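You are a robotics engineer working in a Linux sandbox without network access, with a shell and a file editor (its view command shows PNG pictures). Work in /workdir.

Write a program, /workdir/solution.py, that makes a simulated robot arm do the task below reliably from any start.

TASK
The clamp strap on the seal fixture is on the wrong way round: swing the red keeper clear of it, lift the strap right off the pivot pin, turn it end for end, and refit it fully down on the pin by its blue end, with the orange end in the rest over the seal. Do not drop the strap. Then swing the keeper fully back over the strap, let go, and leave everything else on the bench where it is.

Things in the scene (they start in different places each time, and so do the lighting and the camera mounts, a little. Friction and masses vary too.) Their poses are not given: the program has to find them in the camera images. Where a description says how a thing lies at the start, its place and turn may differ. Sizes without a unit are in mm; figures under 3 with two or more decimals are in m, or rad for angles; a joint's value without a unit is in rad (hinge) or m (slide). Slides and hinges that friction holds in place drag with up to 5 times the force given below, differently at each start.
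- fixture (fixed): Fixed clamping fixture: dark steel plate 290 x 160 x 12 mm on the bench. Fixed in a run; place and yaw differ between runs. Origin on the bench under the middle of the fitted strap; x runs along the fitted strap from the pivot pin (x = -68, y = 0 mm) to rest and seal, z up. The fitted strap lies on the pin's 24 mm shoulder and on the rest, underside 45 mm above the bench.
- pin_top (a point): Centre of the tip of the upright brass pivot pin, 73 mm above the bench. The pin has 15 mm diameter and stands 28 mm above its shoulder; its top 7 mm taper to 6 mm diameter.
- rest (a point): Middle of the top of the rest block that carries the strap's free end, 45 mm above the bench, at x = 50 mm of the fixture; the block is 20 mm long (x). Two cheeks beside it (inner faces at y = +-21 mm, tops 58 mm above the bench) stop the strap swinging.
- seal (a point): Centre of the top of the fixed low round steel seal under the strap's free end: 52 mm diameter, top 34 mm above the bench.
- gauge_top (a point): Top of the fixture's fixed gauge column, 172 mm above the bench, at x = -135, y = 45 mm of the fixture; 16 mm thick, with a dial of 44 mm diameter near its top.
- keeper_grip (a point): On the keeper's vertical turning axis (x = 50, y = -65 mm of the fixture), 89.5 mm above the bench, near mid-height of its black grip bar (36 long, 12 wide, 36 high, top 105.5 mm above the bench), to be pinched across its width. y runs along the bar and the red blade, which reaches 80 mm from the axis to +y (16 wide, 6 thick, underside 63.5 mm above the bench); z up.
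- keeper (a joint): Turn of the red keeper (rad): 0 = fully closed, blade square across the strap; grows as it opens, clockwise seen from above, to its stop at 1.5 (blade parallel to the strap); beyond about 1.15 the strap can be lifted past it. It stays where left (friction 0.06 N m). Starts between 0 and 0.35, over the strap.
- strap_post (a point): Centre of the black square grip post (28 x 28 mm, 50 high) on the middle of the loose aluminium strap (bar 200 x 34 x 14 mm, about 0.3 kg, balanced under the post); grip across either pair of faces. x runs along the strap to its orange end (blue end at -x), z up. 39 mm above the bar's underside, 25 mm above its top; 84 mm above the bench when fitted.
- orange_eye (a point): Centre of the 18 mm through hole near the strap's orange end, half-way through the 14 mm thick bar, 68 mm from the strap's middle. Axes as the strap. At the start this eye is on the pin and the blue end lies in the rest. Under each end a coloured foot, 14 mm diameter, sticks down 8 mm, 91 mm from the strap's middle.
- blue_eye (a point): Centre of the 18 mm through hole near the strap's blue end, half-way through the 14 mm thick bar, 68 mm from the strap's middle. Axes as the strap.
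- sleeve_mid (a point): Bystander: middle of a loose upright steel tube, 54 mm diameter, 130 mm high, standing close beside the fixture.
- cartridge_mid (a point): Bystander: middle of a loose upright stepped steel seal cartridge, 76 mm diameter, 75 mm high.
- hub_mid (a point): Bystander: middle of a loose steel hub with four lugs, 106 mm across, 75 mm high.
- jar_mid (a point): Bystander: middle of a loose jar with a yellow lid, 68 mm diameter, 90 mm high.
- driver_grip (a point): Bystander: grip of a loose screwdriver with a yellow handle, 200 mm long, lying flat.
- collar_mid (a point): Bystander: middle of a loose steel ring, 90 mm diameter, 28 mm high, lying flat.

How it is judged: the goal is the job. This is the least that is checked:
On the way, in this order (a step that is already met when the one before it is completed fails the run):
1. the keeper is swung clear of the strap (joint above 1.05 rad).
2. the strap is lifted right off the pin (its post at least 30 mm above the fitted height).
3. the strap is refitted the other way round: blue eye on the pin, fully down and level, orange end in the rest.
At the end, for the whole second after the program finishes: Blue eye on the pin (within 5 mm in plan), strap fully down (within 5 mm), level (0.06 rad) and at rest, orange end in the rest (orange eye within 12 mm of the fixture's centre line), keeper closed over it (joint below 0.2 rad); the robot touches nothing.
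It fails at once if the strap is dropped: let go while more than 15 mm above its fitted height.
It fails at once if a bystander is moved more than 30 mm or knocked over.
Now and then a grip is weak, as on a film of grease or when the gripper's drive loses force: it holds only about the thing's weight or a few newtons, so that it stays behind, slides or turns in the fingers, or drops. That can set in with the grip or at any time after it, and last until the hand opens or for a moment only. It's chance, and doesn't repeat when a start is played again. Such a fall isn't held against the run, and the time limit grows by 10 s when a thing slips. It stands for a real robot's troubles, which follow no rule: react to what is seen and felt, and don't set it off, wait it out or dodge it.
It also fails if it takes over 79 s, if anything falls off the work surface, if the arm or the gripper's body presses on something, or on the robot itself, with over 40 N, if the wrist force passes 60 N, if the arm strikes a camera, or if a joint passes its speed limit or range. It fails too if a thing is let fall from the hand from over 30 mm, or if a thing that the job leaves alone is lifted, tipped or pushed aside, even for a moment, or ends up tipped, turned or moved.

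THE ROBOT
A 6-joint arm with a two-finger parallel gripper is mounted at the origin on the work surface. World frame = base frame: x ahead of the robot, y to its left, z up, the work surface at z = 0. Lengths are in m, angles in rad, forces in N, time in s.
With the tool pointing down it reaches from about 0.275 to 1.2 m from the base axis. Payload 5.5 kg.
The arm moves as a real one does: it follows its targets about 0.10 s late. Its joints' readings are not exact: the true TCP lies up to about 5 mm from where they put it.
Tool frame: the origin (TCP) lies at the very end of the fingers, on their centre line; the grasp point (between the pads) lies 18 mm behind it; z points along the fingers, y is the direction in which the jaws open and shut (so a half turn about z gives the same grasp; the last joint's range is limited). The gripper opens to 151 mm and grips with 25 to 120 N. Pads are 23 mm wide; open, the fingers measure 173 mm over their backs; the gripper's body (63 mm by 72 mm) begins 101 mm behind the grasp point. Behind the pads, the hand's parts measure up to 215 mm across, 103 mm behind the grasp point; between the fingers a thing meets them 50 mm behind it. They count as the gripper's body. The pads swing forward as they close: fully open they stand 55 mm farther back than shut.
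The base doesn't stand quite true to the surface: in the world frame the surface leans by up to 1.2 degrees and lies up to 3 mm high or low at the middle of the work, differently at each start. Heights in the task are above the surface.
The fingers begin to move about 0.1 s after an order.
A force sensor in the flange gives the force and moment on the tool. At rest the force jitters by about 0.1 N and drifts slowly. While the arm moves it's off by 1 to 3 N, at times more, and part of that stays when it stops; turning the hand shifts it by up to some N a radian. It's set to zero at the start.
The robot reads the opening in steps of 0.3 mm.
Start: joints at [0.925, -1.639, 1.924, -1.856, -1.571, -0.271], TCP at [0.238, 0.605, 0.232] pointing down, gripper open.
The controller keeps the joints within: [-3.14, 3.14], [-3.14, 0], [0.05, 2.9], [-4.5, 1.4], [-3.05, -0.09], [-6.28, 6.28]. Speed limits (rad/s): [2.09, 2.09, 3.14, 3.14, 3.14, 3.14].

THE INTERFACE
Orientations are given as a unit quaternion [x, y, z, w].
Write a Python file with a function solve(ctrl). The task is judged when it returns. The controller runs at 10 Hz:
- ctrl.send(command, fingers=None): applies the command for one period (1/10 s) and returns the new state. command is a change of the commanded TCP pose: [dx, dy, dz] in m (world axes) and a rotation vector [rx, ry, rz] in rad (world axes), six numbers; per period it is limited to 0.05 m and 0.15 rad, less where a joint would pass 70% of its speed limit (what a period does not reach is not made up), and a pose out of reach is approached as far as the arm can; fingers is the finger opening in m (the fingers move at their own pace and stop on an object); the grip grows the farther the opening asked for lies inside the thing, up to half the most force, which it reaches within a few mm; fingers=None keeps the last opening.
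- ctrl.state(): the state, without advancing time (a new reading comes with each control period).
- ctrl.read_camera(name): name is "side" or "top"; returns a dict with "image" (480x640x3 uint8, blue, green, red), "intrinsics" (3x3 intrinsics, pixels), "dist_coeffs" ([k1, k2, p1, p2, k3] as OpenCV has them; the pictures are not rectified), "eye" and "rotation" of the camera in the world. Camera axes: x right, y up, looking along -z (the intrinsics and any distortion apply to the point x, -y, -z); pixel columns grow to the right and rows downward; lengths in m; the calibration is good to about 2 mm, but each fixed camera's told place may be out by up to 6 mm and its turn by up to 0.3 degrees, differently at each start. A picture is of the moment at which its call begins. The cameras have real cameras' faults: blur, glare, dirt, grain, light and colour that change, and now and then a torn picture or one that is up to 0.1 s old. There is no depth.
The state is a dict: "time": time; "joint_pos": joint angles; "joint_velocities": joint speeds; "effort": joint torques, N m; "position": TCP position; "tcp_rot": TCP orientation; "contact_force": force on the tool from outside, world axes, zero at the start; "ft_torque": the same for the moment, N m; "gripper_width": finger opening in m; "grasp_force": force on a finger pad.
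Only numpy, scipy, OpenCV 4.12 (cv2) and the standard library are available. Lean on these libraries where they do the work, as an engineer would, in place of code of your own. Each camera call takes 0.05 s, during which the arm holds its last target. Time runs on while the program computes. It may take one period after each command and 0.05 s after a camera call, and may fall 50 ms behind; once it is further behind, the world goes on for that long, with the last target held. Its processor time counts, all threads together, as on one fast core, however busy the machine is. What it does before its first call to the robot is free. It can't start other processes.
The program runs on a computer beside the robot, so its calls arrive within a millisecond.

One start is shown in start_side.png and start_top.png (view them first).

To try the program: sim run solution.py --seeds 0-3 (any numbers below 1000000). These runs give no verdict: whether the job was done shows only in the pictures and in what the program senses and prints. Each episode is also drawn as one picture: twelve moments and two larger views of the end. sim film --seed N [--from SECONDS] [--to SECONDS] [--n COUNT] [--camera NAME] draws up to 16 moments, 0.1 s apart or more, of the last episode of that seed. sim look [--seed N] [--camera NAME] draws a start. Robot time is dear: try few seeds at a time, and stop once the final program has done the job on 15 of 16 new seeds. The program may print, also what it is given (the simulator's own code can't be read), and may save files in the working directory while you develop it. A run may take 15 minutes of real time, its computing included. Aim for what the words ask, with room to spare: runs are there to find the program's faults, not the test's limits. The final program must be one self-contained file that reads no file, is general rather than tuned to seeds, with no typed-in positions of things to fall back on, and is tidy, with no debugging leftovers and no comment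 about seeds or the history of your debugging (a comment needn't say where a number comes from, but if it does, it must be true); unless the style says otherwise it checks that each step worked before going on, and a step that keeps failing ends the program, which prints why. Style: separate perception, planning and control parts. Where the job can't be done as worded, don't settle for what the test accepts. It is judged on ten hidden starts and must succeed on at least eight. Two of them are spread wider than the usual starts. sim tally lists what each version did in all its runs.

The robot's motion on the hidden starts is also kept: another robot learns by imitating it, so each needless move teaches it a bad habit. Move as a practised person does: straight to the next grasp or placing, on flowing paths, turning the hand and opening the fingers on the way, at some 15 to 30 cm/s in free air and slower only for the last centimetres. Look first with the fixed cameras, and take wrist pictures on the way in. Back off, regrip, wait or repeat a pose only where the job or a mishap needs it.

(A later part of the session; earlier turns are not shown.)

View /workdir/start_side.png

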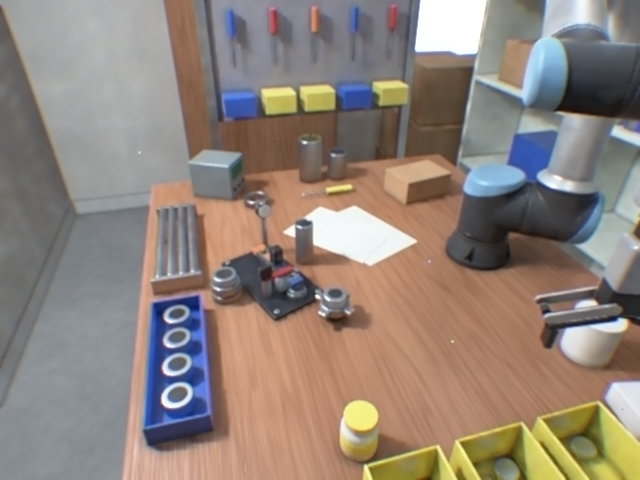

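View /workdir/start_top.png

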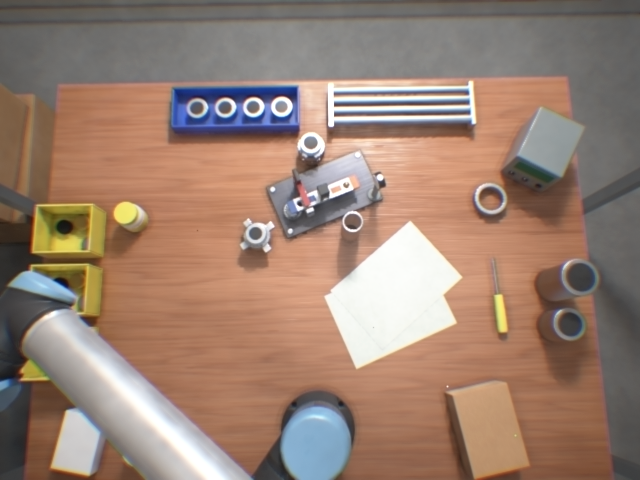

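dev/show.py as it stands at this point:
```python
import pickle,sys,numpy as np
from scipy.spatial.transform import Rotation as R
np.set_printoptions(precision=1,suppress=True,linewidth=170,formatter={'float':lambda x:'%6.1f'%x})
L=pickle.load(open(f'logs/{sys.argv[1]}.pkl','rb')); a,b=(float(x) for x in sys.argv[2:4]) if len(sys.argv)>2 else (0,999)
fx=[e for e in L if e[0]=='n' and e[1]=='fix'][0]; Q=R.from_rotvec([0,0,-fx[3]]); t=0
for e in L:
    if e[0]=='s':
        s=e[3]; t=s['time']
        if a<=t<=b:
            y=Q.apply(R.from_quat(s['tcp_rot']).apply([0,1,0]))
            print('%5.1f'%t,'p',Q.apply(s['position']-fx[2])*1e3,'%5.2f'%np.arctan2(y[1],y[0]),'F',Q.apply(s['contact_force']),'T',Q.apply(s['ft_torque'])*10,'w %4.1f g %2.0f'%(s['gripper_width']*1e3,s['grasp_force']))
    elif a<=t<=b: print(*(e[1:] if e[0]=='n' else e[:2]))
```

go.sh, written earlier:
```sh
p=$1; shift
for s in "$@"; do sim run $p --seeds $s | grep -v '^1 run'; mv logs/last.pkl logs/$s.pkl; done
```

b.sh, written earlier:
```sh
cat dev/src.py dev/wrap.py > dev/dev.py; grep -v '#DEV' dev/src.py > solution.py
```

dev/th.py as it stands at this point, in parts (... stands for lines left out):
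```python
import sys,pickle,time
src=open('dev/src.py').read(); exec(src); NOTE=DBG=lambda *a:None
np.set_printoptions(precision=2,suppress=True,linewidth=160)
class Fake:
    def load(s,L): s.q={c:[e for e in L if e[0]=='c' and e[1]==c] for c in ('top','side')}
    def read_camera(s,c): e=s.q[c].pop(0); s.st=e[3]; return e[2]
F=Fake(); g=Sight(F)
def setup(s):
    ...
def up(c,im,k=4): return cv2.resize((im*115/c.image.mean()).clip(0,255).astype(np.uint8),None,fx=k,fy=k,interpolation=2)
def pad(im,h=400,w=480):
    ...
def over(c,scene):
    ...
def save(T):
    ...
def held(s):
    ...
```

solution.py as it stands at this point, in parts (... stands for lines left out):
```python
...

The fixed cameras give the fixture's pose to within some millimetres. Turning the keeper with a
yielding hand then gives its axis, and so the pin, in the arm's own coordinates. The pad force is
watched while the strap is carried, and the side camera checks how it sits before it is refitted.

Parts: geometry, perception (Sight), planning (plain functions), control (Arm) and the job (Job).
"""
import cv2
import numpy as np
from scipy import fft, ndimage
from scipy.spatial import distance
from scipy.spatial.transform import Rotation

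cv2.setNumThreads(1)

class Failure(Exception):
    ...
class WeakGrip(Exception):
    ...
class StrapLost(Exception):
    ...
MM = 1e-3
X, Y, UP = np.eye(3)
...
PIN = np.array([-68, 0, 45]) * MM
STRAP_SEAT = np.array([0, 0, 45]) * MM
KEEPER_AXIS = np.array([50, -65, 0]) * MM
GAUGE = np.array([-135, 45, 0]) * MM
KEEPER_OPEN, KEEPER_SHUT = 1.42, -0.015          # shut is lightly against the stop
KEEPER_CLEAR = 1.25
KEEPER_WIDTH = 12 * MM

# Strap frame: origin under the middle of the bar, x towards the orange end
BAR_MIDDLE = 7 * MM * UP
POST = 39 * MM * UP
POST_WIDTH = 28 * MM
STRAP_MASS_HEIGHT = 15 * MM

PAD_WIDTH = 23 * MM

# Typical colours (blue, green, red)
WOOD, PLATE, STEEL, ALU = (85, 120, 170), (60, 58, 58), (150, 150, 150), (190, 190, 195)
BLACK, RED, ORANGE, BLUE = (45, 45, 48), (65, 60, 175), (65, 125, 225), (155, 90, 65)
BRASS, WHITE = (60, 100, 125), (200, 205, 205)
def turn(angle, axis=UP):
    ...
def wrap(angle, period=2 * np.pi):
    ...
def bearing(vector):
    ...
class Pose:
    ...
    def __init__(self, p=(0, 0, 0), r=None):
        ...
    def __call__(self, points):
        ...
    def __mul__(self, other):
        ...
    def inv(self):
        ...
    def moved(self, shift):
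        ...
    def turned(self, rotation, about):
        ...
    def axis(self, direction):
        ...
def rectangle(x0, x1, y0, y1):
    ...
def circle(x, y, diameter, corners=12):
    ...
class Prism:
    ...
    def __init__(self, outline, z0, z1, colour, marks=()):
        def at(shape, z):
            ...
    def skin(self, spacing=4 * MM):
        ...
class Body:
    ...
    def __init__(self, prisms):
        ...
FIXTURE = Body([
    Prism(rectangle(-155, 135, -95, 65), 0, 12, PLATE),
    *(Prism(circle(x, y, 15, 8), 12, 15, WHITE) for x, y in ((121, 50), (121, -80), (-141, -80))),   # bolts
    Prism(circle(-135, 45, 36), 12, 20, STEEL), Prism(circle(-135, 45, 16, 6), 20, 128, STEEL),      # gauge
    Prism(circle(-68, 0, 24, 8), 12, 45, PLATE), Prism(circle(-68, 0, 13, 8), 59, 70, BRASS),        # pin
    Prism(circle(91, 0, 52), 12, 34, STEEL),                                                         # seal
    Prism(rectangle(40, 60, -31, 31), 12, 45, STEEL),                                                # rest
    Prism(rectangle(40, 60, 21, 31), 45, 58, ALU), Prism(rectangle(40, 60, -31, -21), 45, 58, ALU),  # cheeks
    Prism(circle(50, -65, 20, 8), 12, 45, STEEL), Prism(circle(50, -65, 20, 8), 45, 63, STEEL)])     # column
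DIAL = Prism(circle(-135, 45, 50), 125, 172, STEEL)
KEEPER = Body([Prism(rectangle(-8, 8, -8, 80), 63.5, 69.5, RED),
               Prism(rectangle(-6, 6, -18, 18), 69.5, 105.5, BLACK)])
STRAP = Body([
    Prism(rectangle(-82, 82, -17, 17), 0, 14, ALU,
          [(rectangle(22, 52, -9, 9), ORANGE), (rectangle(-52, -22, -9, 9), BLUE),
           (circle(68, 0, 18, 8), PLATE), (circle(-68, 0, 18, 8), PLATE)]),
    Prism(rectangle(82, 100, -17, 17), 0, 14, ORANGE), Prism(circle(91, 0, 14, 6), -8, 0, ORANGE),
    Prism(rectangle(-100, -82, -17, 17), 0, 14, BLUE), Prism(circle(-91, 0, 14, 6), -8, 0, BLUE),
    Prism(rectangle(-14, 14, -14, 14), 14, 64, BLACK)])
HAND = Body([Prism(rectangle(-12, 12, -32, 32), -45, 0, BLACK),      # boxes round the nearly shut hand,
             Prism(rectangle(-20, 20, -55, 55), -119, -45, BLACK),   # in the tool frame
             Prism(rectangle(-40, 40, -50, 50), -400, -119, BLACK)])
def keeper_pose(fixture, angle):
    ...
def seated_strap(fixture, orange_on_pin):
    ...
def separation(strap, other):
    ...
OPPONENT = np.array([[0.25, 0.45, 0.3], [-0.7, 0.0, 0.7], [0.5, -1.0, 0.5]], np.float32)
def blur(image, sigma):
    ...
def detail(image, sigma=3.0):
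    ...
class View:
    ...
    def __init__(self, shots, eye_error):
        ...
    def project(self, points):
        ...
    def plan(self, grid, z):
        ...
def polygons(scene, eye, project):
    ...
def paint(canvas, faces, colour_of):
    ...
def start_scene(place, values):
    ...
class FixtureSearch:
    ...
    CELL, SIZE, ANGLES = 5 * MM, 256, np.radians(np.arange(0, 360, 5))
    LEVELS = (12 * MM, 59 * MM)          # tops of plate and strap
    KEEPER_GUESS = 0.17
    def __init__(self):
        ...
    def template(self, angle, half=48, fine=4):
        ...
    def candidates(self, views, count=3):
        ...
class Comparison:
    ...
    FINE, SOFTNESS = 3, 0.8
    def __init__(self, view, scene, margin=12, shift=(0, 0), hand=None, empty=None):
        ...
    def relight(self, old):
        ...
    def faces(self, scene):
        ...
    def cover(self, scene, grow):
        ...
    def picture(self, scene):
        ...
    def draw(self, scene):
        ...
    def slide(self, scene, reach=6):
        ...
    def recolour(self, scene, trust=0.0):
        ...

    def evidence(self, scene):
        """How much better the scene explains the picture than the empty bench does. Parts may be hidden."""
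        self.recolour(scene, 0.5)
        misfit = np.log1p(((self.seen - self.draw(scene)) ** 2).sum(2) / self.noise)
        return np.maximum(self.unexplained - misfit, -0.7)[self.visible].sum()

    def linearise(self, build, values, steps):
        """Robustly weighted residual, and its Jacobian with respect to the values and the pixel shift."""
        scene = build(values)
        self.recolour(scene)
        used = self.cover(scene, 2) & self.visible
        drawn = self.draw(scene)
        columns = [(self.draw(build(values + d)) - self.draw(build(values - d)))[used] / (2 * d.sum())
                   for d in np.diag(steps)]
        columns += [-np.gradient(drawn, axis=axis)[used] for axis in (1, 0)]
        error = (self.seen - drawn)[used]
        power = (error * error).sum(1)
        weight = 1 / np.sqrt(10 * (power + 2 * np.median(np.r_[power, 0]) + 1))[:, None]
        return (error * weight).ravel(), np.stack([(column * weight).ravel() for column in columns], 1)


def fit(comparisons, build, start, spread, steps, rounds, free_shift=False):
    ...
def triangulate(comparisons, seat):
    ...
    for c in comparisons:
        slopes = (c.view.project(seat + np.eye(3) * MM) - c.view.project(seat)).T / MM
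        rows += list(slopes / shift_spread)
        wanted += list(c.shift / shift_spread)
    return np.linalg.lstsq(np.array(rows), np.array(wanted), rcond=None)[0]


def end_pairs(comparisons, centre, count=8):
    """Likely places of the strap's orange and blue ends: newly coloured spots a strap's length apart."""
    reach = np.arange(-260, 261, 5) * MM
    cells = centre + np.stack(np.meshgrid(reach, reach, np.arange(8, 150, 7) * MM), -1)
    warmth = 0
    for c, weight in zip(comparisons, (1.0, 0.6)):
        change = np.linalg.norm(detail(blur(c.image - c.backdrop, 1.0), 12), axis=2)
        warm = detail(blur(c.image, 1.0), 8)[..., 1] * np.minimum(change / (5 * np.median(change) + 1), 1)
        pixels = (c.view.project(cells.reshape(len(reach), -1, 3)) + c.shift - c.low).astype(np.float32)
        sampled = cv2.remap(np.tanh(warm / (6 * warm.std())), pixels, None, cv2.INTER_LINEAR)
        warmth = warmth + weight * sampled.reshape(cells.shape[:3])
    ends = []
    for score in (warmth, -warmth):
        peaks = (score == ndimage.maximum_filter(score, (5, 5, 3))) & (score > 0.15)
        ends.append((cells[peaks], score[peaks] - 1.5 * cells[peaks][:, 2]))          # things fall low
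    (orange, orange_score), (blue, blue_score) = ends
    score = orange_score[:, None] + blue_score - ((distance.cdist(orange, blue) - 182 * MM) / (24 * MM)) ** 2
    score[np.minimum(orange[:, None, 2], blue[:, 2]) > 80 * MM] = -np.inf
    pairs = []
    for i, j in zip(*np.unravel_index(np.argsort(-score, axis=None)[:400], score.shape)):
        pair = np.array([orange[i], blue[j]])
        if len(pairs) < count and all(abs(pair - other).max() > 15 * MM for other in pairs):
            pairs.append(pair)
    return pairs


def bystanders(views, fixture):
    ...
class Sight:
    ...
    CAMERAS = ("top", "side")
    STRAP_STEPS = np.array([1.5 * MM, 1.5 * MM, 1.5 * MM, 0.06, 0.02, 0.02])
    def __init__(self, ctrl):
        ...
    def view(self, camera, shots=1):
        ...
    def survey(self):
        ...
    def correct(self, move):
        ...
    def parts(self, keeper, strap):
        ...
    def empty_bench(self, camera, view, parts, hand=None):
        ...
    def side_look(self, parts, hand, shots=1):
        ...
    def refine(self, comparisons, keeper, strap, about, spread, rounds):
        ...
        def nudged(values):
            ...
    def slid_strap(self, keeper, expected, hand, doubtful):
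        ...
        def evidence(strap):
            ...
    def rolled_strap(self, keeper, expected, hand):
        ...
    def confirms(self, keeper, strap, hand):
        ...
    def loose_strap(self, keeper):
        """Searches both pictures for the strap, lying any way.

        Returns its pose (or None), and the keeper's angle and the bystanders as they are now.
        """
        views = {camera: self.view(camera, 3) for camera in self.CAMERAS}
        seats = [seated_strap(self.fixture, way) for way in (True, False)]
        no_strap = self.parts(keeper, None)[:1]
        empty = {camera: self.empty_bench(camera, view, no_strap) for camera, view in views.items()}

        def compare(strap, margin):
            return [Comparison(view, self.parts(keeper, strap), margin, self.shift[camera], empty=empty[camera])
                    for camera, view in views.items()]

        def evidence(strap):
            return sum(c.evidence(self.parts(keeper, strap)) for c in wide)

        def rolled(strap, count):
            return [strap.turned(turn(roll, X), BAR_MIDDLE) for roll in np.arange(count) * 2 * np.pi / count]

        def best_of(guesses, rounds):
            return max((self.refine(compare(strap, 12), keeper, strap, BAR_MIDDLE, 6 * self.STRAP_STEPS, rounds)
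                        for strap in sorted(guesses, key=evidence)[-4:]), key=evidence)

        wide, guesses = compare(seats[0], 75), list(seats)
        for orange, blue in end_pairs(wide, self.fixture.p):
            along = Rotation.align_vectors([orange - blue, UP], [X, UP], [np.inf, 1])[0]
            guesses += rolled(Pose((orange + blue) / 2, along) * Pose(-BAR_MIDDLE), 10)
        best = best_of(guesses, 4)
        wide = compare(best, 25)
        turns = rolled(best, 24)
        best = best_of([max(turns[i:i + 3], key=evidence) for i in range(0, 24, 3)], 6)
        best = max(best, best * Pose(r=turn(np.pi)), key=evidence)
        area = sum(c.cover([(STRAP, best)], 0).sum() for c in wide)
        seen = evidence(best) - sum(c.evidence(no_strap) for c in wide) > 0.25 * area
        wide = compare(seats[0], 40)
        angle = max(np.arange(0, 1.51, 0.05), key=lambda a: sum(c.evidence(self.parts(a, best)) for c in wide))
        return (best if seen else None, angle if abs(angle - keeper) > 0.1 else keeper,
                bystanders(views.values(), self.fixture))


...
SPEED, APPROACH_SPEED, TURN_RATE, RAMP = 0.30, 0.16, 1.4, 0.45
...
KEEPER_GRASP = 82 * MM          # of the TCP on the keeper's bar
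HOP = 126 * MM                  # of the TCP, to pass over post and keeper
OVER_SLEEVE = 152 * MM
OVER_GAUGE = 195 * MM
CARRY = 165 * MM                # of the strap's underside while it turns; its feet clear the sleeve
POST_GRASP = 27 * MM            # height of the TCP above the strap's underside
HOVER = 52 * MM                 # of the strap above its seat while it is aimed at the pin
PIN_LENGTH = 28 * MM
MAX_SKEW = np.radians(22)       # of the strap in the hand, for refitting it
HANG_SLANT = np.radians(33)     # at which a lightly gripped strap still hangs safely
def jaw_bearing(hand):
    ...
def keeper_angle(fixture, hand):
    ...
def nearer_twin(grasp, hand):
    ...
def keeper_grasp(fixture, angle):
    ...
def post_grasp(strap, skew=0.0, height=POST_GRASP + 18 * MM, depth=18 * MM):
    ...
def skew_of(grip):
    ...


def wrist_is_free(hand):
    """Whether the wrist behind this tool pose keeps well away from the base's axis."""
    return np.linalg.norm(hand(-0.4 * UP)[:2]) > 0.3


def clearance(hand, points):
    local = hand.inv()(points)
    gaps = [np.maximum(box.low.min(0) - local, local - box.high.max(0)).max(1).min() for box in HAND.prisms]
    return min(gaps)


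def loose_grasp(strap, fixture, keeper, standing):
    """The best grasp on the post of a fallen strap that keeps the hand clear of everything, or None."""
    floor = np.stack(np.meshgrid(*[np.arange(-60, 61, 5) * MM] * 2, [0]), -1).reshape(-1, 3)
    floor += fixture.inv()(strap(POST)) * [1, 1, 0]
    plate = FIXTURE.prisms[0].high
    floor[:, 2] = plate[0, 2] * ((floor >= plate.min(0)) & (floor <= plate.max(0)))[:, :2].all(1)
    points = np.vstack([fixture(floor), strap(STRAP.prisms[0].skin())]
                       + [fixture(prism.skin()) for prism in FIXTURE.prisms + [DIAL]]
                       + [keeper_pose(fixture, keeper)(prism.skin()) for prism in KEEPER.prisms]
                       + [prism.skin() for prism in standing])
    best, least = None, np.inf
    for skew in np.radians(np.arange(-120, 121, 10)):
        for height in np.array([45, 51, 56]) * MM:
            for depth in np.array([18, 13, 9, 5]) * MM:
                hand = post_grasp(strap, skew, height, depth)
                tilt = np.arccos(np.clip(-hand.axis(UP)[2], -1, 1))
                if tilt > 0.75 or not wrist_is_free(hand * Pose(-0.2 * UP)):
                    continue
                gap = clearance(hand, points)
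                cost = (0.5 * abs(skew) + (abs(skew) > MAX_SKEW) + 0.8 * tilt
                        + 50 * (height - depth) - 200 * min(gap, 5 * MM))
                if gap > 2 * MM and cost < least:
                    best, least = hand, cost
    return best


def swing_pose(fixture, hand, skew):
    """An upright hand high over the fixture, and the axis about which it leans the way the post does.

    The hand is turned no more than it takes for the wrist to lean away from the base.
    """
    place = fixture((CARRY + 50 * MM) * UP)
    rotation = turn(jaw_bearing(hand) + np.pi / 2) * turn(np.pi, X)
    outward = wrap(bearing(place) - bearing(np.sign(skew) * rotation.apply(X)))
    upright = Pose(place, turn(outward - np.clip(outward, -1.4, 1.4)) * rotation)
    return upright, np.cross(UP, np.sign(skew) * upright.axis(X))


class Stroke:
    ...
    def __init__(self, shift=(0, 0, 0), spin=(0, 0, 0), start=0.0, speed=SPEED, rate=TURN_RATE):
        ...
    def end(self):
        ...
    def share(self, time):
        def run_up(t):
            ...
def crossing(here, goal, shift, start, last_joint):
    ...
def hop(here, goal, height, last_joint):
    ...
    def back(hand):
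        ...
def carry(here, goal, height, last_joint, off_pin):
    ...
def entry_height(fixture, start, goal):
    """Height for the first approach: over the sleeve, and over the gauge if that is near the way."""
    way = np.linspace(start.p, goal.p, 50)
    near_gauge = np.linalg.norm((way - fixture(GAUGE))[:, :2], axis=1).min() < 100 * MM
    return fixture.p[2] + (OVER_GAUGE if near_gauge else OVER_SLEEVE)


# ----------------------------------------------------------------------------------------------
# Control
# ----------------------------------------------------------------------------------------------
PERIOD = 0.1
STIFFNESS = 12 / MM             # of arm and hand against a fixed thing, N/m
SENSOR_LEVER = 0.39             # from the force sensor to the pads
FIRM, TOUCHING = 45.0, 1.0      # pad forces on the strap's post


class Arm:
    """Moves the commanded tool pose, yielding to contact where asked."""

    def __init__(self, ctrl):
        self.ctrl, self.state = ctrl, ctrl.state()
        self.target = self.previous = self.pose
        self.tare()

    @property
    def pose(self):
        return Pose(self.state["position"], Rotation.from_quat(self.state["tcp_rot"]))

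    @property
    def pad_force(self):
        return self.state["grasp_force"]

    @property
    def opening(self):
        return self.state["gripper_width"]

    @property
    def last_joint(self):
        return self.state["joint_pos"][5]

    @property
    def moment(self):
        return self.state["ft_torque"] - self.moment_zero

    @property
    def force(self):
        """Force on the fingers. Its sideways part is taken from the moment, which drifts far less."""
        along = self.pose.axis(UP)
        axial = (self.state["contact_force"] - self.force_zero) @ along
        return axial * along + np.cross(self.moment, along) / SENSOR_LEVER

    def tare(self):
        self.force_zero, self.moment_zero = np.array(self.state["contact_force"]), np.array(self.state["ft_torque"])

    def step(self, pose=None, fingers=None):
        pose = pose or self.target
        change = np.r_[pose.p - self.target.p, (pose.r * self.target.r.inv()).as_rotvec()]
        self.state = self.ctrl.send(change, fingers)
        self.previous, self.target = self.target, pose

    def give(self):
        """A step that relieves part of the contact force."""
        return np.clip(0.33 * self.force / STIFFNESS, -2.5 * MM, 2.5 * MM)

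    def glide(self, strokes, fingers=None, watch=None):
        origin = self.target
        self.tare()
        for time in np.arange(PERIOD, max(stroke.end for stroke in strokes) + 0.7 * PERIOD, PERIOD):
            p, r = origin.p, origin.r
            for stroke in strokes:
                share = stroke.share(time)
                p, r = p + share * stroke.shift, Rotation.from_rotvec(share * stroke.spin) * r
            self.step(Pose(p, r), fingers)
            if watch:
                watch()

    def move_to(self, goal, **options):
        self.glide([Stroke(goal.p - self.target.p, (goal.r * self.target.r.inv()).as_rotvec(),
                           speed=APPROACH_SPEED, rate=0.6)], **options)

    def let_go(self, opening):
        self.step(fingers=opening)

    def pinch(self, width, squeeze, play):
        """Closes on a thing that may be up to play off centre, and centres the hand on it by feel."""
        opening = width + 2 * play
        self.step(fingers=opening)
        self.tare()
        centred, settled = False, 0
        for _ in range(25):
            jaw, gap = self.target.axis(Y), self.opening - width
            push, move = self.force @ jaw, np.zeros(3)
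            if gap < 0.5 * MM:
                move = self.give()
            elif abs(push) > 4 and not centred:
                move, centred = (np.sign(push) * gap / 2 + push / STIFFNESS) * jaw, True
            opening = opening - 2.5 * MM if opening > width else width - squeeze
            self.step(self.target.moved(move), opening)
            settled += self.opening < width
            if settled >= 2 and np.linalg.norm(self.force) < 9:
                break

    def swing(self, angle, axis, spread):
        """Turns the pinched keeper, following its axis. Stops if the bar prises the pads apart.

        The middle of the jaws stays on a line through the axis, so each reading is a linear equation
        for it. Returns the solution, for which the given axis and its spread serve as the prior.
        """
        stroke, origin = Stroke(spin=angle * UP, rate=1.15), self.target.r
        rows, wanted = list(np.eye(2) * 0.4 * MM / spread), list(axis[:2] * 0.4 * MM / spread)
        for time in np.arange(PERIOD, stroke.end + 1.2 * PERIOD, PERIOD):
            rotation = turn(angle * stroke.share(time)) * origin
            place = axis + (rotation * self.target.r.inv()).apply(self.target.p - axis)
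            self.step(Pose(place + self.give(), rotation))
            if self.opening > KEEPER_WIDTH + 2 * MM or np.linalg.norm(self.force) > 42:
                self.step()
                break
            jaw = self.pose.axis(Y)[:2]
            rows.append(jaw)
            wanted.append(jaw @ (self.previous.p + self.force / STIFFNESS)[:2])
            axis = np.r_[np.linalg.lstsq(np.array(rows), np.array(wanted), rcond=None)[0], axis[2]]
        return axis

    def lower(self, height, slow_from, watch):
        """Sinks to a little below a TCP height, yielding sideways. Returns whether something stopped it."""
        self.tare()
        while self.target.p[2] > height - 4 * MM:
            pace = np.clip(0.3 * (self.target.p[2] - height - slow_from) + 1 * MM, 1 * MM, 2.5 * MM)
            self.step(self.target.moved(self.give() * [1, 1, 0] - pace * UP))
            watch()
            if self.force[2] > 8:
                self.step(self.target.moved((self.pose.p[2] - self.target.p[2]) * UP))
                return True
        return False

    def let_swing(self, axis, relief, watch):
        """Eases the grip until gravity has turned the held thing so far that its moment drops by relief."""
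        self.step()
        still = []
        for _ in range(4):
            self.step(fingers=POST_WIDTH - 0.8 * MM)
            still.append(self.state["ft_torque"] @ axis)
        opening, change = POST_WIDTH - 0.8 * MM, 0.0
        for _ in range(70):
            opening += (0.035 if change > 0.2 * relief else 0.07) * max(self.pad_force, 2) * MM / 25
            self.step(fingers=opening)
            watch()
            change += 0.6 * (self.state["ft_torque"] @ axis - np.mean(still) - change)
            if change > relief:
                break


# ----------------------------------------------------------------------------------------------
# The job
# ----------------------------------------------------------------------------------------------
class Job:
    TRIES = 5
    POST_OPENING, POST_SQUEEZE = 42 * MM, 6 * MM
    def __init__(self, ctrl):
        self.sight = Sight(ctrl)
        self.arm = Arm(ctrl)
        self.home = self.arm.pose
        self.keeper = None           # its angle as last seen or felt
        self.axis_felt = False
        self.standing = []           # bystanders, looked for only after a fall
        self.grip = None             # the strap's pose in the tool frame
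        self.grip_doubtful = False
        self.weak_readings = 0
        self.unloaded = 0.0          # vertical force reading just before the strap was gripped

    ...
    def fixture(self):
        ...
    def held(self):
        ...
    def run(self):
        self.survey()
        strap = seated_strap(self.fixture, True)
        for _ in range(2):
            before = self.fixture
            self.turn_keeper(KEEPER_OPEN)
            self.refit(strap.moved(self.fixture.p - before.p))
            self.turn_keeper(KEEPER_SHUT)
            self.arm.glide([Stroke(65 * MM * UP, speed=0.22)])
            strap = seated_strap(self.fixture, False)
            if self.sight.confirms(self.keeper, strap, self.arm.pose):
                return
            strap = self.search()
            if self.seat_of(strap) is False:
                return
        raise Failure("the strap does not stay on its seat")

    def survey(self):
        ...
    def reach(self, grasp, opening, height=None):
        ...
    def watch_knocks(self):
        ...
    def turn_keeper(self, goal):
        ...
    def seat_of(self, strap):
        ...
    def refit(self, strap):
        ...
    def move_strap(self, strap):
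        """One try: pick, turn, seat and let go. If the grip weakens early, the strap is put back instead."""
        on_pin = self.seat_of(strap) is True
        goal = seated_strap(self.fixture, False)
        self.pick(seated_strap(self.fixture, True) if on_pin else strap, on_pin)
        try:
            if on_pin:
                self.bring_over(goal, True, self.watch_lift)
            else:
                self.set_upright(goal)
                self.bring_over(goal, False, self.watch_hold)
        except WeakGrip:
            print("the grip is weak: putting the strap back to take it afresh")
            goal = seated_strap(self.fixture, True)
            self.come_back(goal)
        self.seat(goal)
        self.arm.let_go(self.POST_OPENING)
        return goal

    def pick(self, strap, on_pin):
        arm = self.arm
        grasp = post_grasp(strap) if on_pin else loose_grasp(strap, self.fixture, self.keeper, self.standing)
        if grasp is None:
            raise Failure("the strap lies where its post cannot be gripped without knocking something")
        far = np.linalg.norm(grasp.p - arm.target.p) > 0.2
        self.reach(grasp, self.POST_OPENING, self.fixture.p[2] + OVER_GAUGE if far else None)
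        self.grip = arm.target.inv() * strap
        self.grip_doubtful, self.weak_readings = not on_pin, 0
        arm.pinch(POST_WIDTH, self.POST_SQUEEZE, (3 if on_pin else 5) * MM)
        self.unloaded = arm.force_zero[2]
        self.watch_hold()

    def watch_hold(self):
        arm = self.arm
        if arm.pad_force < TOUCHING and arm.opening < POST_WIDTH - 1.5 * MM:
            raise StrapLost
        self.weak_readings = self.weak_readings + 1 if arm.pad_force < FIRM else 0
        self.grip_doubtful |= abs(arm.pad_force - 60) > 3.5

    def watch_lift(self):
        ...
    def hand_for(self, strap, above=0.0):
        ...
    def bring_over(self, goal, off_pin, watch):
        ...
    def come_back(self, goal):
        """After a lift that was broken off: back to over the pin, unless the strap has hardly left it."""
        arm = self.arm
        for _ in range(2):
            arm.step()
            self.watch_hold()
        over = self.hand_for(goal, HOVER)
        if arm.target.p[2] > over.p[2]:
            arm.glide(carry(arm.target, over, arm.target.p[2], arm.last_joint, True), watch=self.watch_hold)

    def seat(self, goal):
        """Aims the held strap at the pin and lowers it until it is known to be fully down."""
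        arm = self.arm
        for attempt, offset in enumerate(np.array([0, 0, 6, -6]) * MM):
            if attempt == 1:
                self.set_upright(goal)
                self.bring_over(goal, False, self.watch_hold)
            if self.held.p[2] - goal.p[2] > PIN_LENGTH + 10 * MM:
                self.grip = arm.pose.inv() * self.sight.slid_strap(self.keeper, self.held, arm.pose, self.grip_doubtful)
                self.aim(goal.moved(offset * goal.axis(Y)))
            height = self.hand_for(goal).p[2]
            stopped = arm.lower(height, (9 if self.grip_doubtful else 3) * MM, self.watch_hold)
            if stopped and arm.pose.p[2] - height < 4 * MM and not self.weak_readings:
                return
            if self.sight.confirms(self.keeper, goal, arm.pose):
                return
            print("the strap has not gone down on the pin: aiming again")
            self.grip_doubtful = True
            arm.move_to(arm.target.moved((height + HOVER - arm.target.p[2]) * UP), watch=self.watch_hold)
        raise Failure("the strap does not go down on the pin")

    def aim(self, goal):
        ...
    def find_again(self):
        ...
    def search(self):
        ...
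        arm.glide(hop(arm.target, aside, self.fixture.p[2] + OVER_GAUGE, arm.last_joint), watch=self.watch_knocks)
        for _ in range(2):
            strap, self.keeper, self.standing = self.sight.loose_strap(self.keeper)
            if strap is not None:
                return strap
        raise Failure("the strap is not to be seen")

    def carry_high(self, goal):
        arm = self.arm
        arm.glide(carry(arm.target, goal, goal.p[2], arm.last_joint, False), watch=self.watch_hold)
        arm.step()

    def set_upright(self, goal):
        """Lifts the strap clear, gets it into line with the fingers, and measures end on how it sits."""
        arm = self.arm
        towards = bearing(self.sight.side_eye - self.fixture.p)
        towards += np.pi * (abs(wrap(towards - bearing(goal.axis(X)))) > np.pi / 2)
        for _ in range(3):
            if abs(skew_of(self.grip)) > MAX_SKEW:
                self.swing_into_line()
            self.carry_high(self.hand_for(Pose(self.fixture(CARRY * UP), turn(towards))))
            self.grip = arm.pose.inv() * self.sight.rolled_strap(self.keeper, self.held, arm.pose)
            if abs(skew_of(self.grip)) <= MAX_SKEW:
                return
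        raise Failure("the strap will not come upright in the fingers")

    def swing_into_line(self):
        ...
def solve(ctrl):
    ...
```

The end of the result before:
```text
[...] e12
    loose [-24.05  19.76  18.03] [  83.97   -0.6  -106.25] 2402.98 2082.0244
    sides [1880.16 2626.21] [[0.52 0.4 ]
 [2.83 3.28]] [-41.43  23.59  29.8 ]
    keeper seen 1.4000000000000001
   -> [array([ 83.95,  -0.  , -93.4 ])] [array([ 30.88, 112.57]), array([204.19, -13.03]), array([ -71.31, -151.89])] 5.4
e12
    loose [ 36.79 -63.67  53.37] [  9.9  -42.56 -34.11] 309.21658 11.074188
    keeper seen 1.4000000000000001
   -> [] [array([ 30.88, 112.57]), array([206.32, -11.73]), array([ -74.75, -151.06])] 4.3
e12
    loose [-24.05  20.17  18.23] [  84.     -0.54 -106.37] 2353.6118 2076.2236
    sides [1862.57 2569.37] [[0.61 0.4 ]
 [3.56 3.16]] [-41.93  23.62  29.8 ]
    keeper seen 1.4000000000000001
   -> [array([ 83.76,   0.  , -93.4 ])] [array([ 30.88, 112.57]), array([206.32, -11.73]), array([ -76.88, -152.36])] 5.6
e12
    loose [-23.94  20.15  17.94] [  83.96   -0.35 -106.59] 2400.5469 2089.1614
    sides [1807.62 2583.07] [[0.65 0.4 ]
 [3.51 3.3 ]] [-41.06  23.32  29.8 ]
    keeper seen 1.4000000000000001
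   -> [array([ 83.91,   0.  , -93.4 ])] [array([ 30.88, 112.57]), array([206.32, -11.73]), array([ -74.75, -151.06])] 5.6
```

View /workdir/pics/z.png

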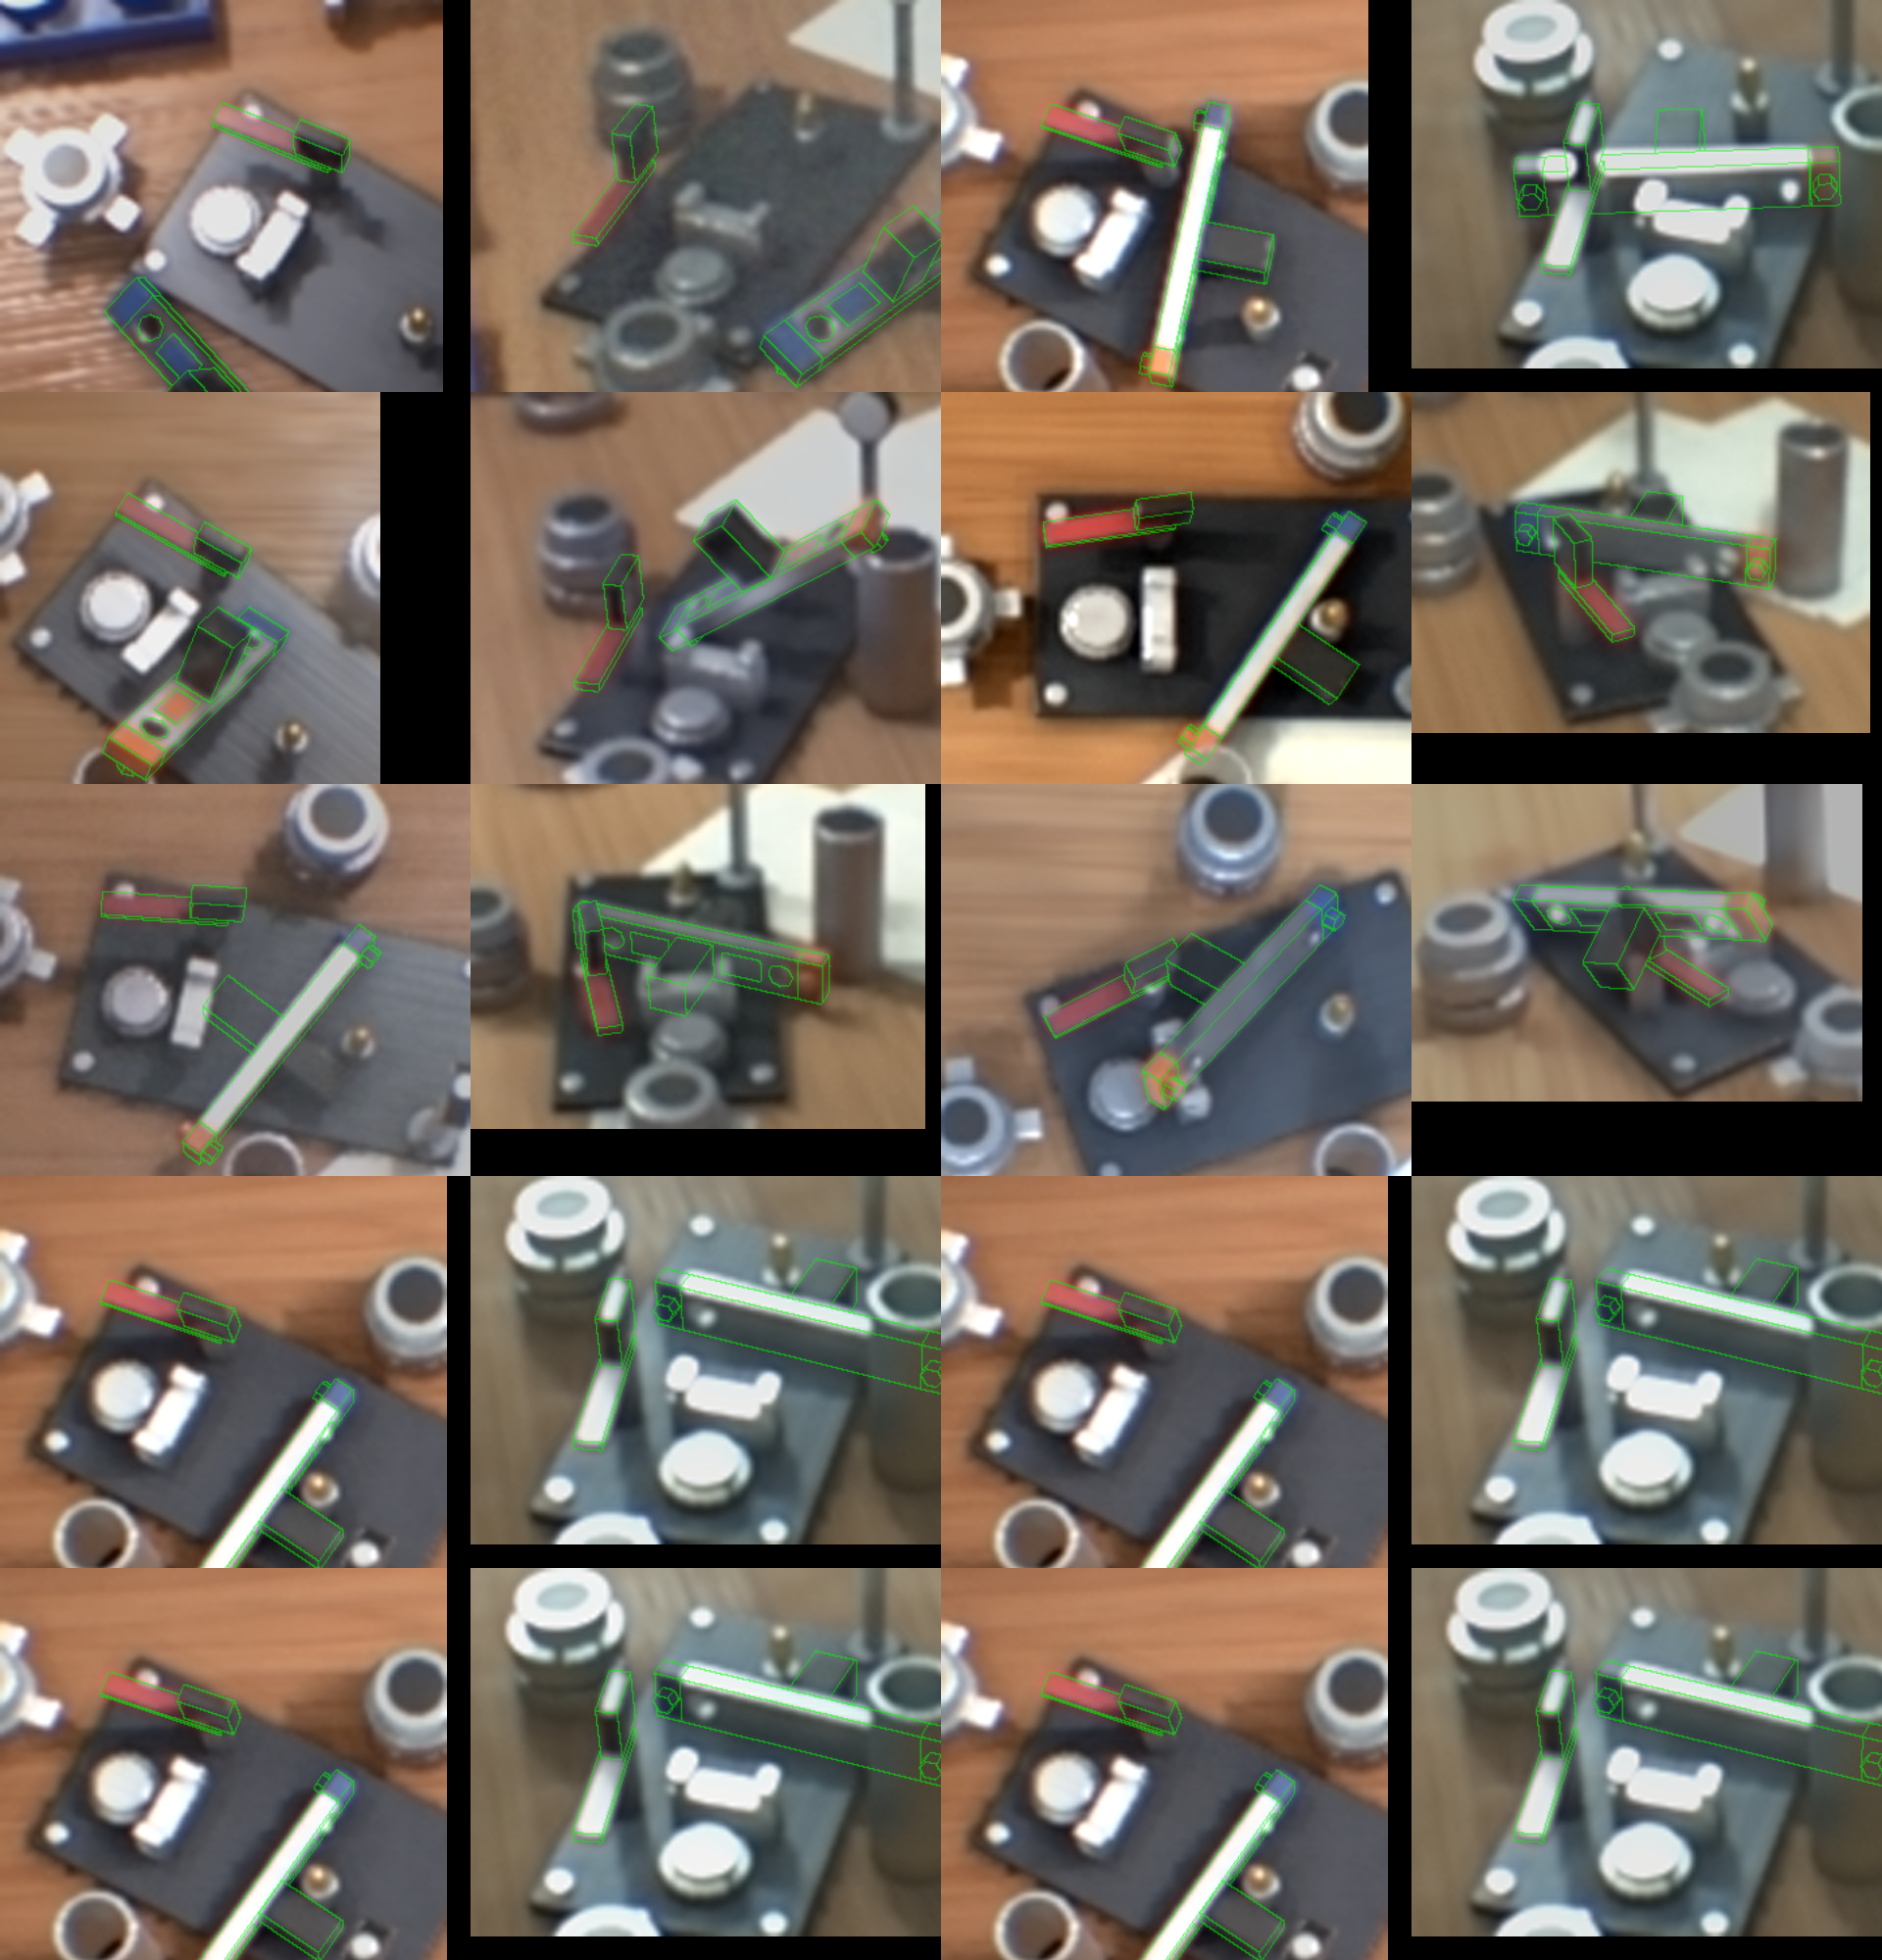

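```bash
cd /workdir; python3 - <<'E'
s=open('dev/src.py').read()
def rep(a,b):
    global s
    assert a in s,a
    s=s.replace(a,b)
a=s.index("    def outline_contrast("); b=s.index("    def linearise("); s=s[:a]+s[b:]
rep("POST_END = Body([Prism(rectangle(-13, 13, -13, 13), 26, 63, BLACK)])\n","")
rep(" [[c.outline_contrast(POST_END, s) for c in wide] for s in sides],","")
rep("key=lambda strap: -wide[0].outline_contrast(POST_END, strap))","key=evidence, reverse=True)")
rep("def end_pairs(comparisons, centre, count=8)","def end_pairs(comparisons, others, centre, count=8)")
rep("        pixels = (c.view.project(cells","        warm[c.cover(others, 1) & (warm > 0)] = 0\n        pixels = (c.view.project(cells")
rep("end_pairs(wide, self.fixture.p)","end_pairs(wide, no_strap, self.fixture.p)")
rep('''        for _ in range(2):
            strap, self.keeper, self.standing = self.sight.loose_strap(self.keeper)
            if strap is not None:
                return strap
''','''        for _ in range(3):
            poses, self.keeper, self.standing = self.sight.loose_strap(self.keeper)
            for strap in poses:
                if self.missed is None or separation(strap, self.missed) > 10 * MM:
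                    return strap
''')
rep("        self.grip = None  ","        self.missed = None           # a seen pose of the fallen strap at which the fingers found nothing\n        self.grip = None  ")
rep("        self.unloaded = arm.force_zero[2]\n","        self.unloaded = arm.force_zero[2]\n        self.missed = strap if arm.pad_force < TOUCHING and not on_pin else None\n")
open('dev/src.py','w').write(s)
E
bash dev/b.sh; bash dev/go.sh dev/dev.py 12;  python3 dev/show.py 12 0 99 | grep ease
```

```text
seed 12: ran (17.9 s, 2.6 s of it while the program computed)
  peaks (forces smoothed over 0.04 s; joint_speed as a share of its limit): {'wrist_N': 22.82, 'joint_speed': 0.45}
  printed:
    0.0 fix [0.57  0.154 0.001] 1.023 0.322
    6.5 axis [-1.413 -2.652  0.   ] 1.418
    8.8 pinch post [ 0.  0. 27.] 0.0
    the strap has slipped out of the fingers
    14.1 loose [-16.469  20.698  26.955] [  85.129    0.101 -104.536] 2700.397 2407.329
    14.1 sides [1901.694 2719.382] [-32.386  22.5    29.8  ]
    14.1 keeper seen 1.4
    stopped: the strap lies where its post cannot be gripped without knocking something
    g 27
seed 12 drawn, picture: /workdir/pics/film_40_12.png
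```

```bash
cd /workdir; cat > dev/tg.py <<'E'
import time
src=open('dev/src.py').read().replace("if gap > 2 * MM and","R.append((gap,np.degrees(skew),height,depth,tilt,[round(1e3*np.maximum(box.low.min(0) - l, l - box.high.max(0)).max(1).min()) for box in HAND.prisms for l in [hand.inv()(points)]]))\n                if gap > 2 * MM and"); exec(src)
np.set_printoptions(precision=3,suppress=True)
f=Pose((.57,.154,0),turn(1.02))
for p,e in (((-17,20.7,29.8),(85,0,-93.4)),((-24,20,29.8),(84,0,-93.4)),((10,-24,29.8),(107,0,-93.4)),((-23.6,6.2,29.8),(56,0,-93.4)),((-6,6.8,29.8),(64,0,-93.4)),((-12,-28,54.5),(29.5,-12.5,111)),((-.5,26,80.8),(89,-37.7,8))):
    R=[]; s=f*Pose(np.array(p)*MM,Rotation.from_euler('ZYX',e,degrees=True)); q=f(np.array([.025,.115,0]))*1e3
    t=time.process_time();g=loose_grasp(s,f,1.42,[Prism(circle(q[0],q[1],58,24),0,133,STEEL)])
    print(p,None if g is None else ((s.inv()*g).p*1e3,np.degrees(skew_of(g.inv()*s))),round(time.process_time()-t,2))
    for r in sorted(R,key=lambda r:-r[0])[:3]: print('   ',np.array(r[:5]),r[5])
E
python3 dev/tg.py
```

```text
(-17, 20.7, 29.8) None 0.17
    [-0.011 90.     0.045  0.005  0.059] [-11, -3, 5]
    [-0.011 90.     0.045  0.009  0.059] [-11, -7, 5]
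    [-0.011 90.     0.056  0.005  0.059] [-11, -3, -6]
(-24, 20, 29.8) None 0.15
    [ -0.01  100.      0.056   0.009   0.115] [-10, -9, 8]
    [ -0.01  100.      0.056   0.005   0.115] [-10, -5, 9]
    [ -0.011 130.      0.056   0.005   0.639] [-11, -7, 21]
(10, -24, 29.8) (array([ 0.   ,  4.698, 46.71 ]), np.float64(110.00000000000001)) 0.15
    [  0.004 110.      0.045   0.005   0.29 ] [4, 7, 17]
    [  0.003 110.      0.045   0.009   0.29 ] [3, 7, 14]
    [  0.002 110.      0.051   0.005   0.29 ] [3, 2, 16]
(-23.6, 6.2, 29.8) None 0.13
    [ -0.005 100.      0.056   0.005   0.115] [-3, -5, 10]
    [-0.006 90.     0.051  0.009  0.059] [-5, -6, -6]
    [-0.006 90.     0.051  0.005  0.059] [-4, -2, -6]
(-6, 6.8, 29.8) None 0.15
    [ -0.007 130.      0.045   0.005   0.639] [-7, 1, 4]
    [ -0.007 120.      0.045   0.005   0.464] [-7, 2, 26]
    [ -0.008 100.      0.045   0.005   0.115] [-8, -2, 32]
(-12, -28, 54.5) None 0.16
    [  -0.001 -130.       0.045    0.005    0.395] [-1, 1, 44]
    [  -0.002 -130.       0.045    0.009    0.395] [-2, -1, 41]
    [  -0.003 -130.       0.045    0.013    0.395] [-3, -3, 38]
(-0.5, 26, 80.8) (array([ 0.   , -3.126, 27.273]), np.float64(-10.000000000000002)) 0.12
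    [  0.021 -30.      0.056   0.009   0.747] [21, 23, 71]
    [  0.021 -30.      0.056   0.005   0.747] [21, 27, 71]
    [  0.021 -20.      0.056   0.005   0.686] [21, 22, 79]
```

```bash
cd /workdir; python3 - <<'E'
s=open('dev/src.py').read()
def rep(a,b):
    global s
    assert a in s,a
    s=s.replace(a,b)
a=s.index("def clearance("); b=s.index("def swing_pose(")
s=s[:a]+'''def obstacles(fixture, keeper, standing):
    """Points on everything that stands on the plate or beside it."""
    return np.vstack([fixture(prism.skin()) for prism in FIXTURE.prisms[1:] + [DIAL]]
                     + [keeper_pose(fixture, keeper)(prism.skin()) for prism in KEEPER.prisms]
                     + [prism.skin() for prism in standing])


def floor_near(fixture, point):
    """Points on the plate and the bench around a point."""
    floor = np.stack(np.meshgrid(*[np.arange(-60, 61, 5) * MM] * 2, [0]), -1).reshape(-1, 3)
    floor += fixture.inv()(point) * [1, 1, 0]
    plate = FIXTURE.prisms[0].high
    floor[:, 2] = plate[0, 2] * ((floor >= plate.min(0)) & (floor <= plate.max(0)))[:, :2].all(1)
    return fixture(floor)


def clearance(body, pose, points):
    """The least gap between the points and boxes round the body's prisms."""
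    local = pose.inv()(points)
    return min(np.maximum(box.low.min(0) - local, local - box.high.max(0)).max(1).min() for box in body.prisms)


def tilt_of(hand):
    return np.arccos(np.clip(-hand.axis(UP)[2], -1, 1))


def feasible(hand):
    return tilt_of(hand) < 0.75 and wrist_is_free(hand * Pose(-0.2 * UP))


def loose_grasp(strap, fixture, things):
    """The best grasp on the post of a fallen strap that keeps the hand clear of everything, or None."""
    points = np.vstack([things, floor_near(fixture, strap(POST)), strap(STRAP.prisms[0].skin())])
    options = []
    for skew, height, depth in product(np.radians(range(-130, 131, 10)), (45 * MM, 50 * MM), np.array([18, 13, 9]) * MM):
        hand = post_grasp(strap, skew, height, depth)
        gap = clearance(HAND, hand, points) if feasible(hand) else 0
        if gap > 2.5 * MM:
            options.append((0.5 * abs(skew) + (abs(skew) > MAX_SKEW) + tilt_of(hand)
                            + 50 * (height - depth) - 200 * min(gap, 4 * MM), hand))
    return min(options, key=lambda option: option[0])[1] if options else None


def bar_move(strap, fixture, things):
    """For a strap on its side whose post is hemmed in: a grasp on its bar and a roomier place, or None."""
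    down = -np.sign(strap.axis(Y)[2])
    across_bar = Rotation.from_matrix(np.column_stack([np.cross(UP, down * Y), UP, down * Y]))
    grips = [Pose(BAR_MIDDLE + along * MM * X + 5 * MM * down * Y, across_bar) for along in (32, -32, 44, -44)]
    grips = [grip for grip in grips if feasible(strap * grip) and clearance(HAND, strap * grip, things) > 3 * MM]
    if not grips:
        return None
    here, lying = fixture.inv() * strap, turn(-down * SIDE_ROLL, X)
    height = 12 * MM - lying.apply(STRAP.points)[:, 2].min()
    places = [Pose([x * MM, y * MM, height], turn(bearing(here.axis(X)) + yaw) * lying)
              for x, y, yaw in product(range(-120, 21, 10), range(-60, 31, 10), np.arange(-6, 7) * 0.25)]
    for place in sorted(places, key=lambda place: separation(place, here)):
        if not -80 * MM < place(50 * MM * UP)[1] < 50 * MM:          # the post must rest on the plate
            continue
        place = fixture * place
        if clearance(STRAP, place, things) > 7 * MM and clearance(HAND, post_grasp(place, np.pi / 2 * down, depth=9 * MM), things) > 7 * MM:
            for grip in grips:
                if clearance(HAND, place * grip, things) > 5 * MM:
                    return strap * grip, place
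    return None


'''+s[b:]
rep("import cv2\n","from itertools import product\n\nimport cv2\n")
rep("POST_WIDTH = 28 * MM\n","POST_WIDTH, BAR_THICKNESS = 28 * MM, 14 * MM\n")
a=s.index("    def pick(self"); b=s.index("    def watch_hold(")
s=s[:a]+'''    def take(self, strap, grasp, width, on_pin=False):
        arm = self.arm
        near = on_pin and np.linalg.norm(grasp.p - arm.target.p) < 0.2
        self.reach(grasp, width + 14 * MM, None if near else self.fixture.p[2] + OVER_GAUGE)
        self.grip, self.grip_width = arm.target.inv() * strap, width
        self.grip_doubtful, self.weak_readings = not on_pin, 0
        NOTE('pinch strap', (strap.inv()*arm.target).p*1e3, np.degrees(skew_of(self.grip))) #DEV
        arm.pinch(width, self.SQUEEZE, (3 if on_pin else 5) * MM)
        self.unloaded = arm.force_zero[2]
        self.missed = strap if arm.pad_force < TOUCHING and not on_pin else None
        self.watch_hold()

'''+s[b:]
rep("        self.pick(seated_strap(self.fixture, True) if on_pin else strap, on_pin)\n        try:\n            if on_pin:\n","        try:\n            if on_pin:\n                strap = seated_strap(self.fixture, True)\n                self.take(strap, post_grasp(strap), POST_WIDTH, on_pin)\n")
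rep("            else:\n                self.set_upright(goal)\n","            else:\n                self.take_fallen(strap)\n                self.set_upright(goal)\n")
rep("arm.opening < POST_WIDTH - 1.5 * MM","arm.opening < self.grip_width - 1.5 * MM")
rep("POST_SQUEEZE","SQUEEZE")
rep("        self.grip_doubtful = False\n","        self.grip_width = POST_WIDTH\n        self.grip_doubtful = False\n")
rep("    def carry_high(self",'''    def take_fallen(self, strap):
        """Grips a fallen strap by its post, first moving it by its bar if the post is out of reach."""
        arm, things = self.arm, obstacles(self.fixture, self.keeper, self.standing)
        grasp = loose_grasp(strap, self.fixture, things)
        move = None if grasp else bar_move(strap, self.fixture, things)
        if move:
            self.take(strap, move[0], BAR_THICKNESS)
            strap = move[1]
            NOTE('place', (self.fixture.inv()*strap).p*1e3, (self.fixture.inv()*strap).r.as_euler('ZYX',degrees=True)) #DEV
            over = self.hand_for(strap, 14 * MM)
            arm.glide(carry(arm.target, over, self.fixture.p[2] + OVER_GAUGE, arm.last_joint, False), watch=self.watch_hold)
            arm.step()
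            arm.lower(self.hand_for(strap).p[2], 4 * MM, self.watch_hold)
            NOTE('put', (self.held.p - strap.p) * 1e3) #DEV
            arm.let_go(BAR_THICKNESS + 14 * MM)
            grasp = loose_grasp(strap, self.fixture, things)
        if grasp is None:
            raise Failure("the strap lies where it cannot be gripped without knocking something")
        self.take(strap, grasp, POST_WIDTH)

    def carry_high(self''')
open('dev/src.py','w').write(s)
E
cat > dev/tg.py <<'E'
import time
exec(open('dev/src.py').read())
np.set_printoptions(precision=1,suppress=True)
f=Pose((.57,.154,0),turn(1.02))
for p,e in (((-17,20.7,29.8),(85,0,-93.4)),((-24,20,29.8),(84,0,-93.4)),((10,-24,29.8),(107,0,-93.4)),((-23.6,6.2,29.8),(56,0,-93.4)),((-6,6.8,29.8),(64,0,-93.4)),((-12,-28,54.5),(29.5,-12.5,111)),((-.5,26,80.8),(89,-37.7,8))):
    s=f*Pose(np.array(p)*MM,Rotation.from_euler('ZYX',e,degrees=True))
    st=[Prism(circle(*f(np.array(q)*MM)[:2]*1e3,d,24),0,h,STEEL) for q,d,h in (((25,115,0),58,133),((-75,-151,0),90,78),((206,-10,0),90,78))]
    t=time.process_time(); T=obstacles(f,1.42,st); g=loose_grasp(s,f,T)
    if g is None:
        m=bar_move(s,f,T); print('  move',m and ((s.inv()*m[0]).p*1e3,(f.inv()*m[1]).p*1e3,(f.inv()*m[1]).r.as_euler('ZYX',degrees=True)))
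        if m: s=m[1]; g=loose_grasp(s,f,T)
    print(p,None if g is None else ((s.inv()*g).p*1e3,np.degrees(skew_of(g.inv()*s)),tilt_of(g)),round(time.process_time()-t,2))
E
OMP_NUM_THREADS=1 python3 dev/tg.py
```

```text
  move (array([44.,  5.,  7.]), array([ 20. , -50. ,  29.8]), array([113.6,   0. , -93.4]))
(-17, 20.7, 29.8) (array([ 0.,  9., 45.]), np.float64(89.99999999999999), np.float64(0.05934119456780077)) 1.03
  move (array([44.,  5.,  7.]), array([ 20. , -50. ,  29.8]), array([112.6,   0. , -93.4]))
(-24, 20, 29.8) (array([ 0.,  9., 45.]), np.float64(89.99999999999999), np.float64(0.059341194567802645)) 0.86
(10, -24, 29.8) (array([ 0. ,  8.5, 48.1]), np.float64(110.00000000000001), np.float64(0.2897246558310583)) 0.06
  move (array([44.,  5.,  7.]), array([ 20. , -50. ,  29.8]), array([113.3,   0. , -93.4]))
(-23.6, 6.2, 29.8) (array([ 0.,  9., 45.]), np.float64(89.99999999999999), np.float64(0.05934119456780452)) 1.3
  move (array([32.,  5.,  7.]), array([  0. , -40. ,  29.8]), array([121.3,   0. , -93.4]))
(-6, 6.8, 29.8) (array([ 0.,  9., 45.]), np.float64(89.99999999999999), np.float64(0.05934119456780639)) 0.82
  move (array([-32.,  -5.,   7.]), array([-70. , -30. ,  29.8]), array([ 0.9, -0. , 93.4]))
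(-12, -28, 54.5) (array([ 0., -9., 45.]), np.float64(-89.99999999999999), np.float64(0.05934119456780639)) 0.54
(-0.5, 26, 80.8) (array([ 0. , -3.1, 27.3]), np.float64(-10.000000000000002), np.float64(0.6587769043437035)) 0.07
```

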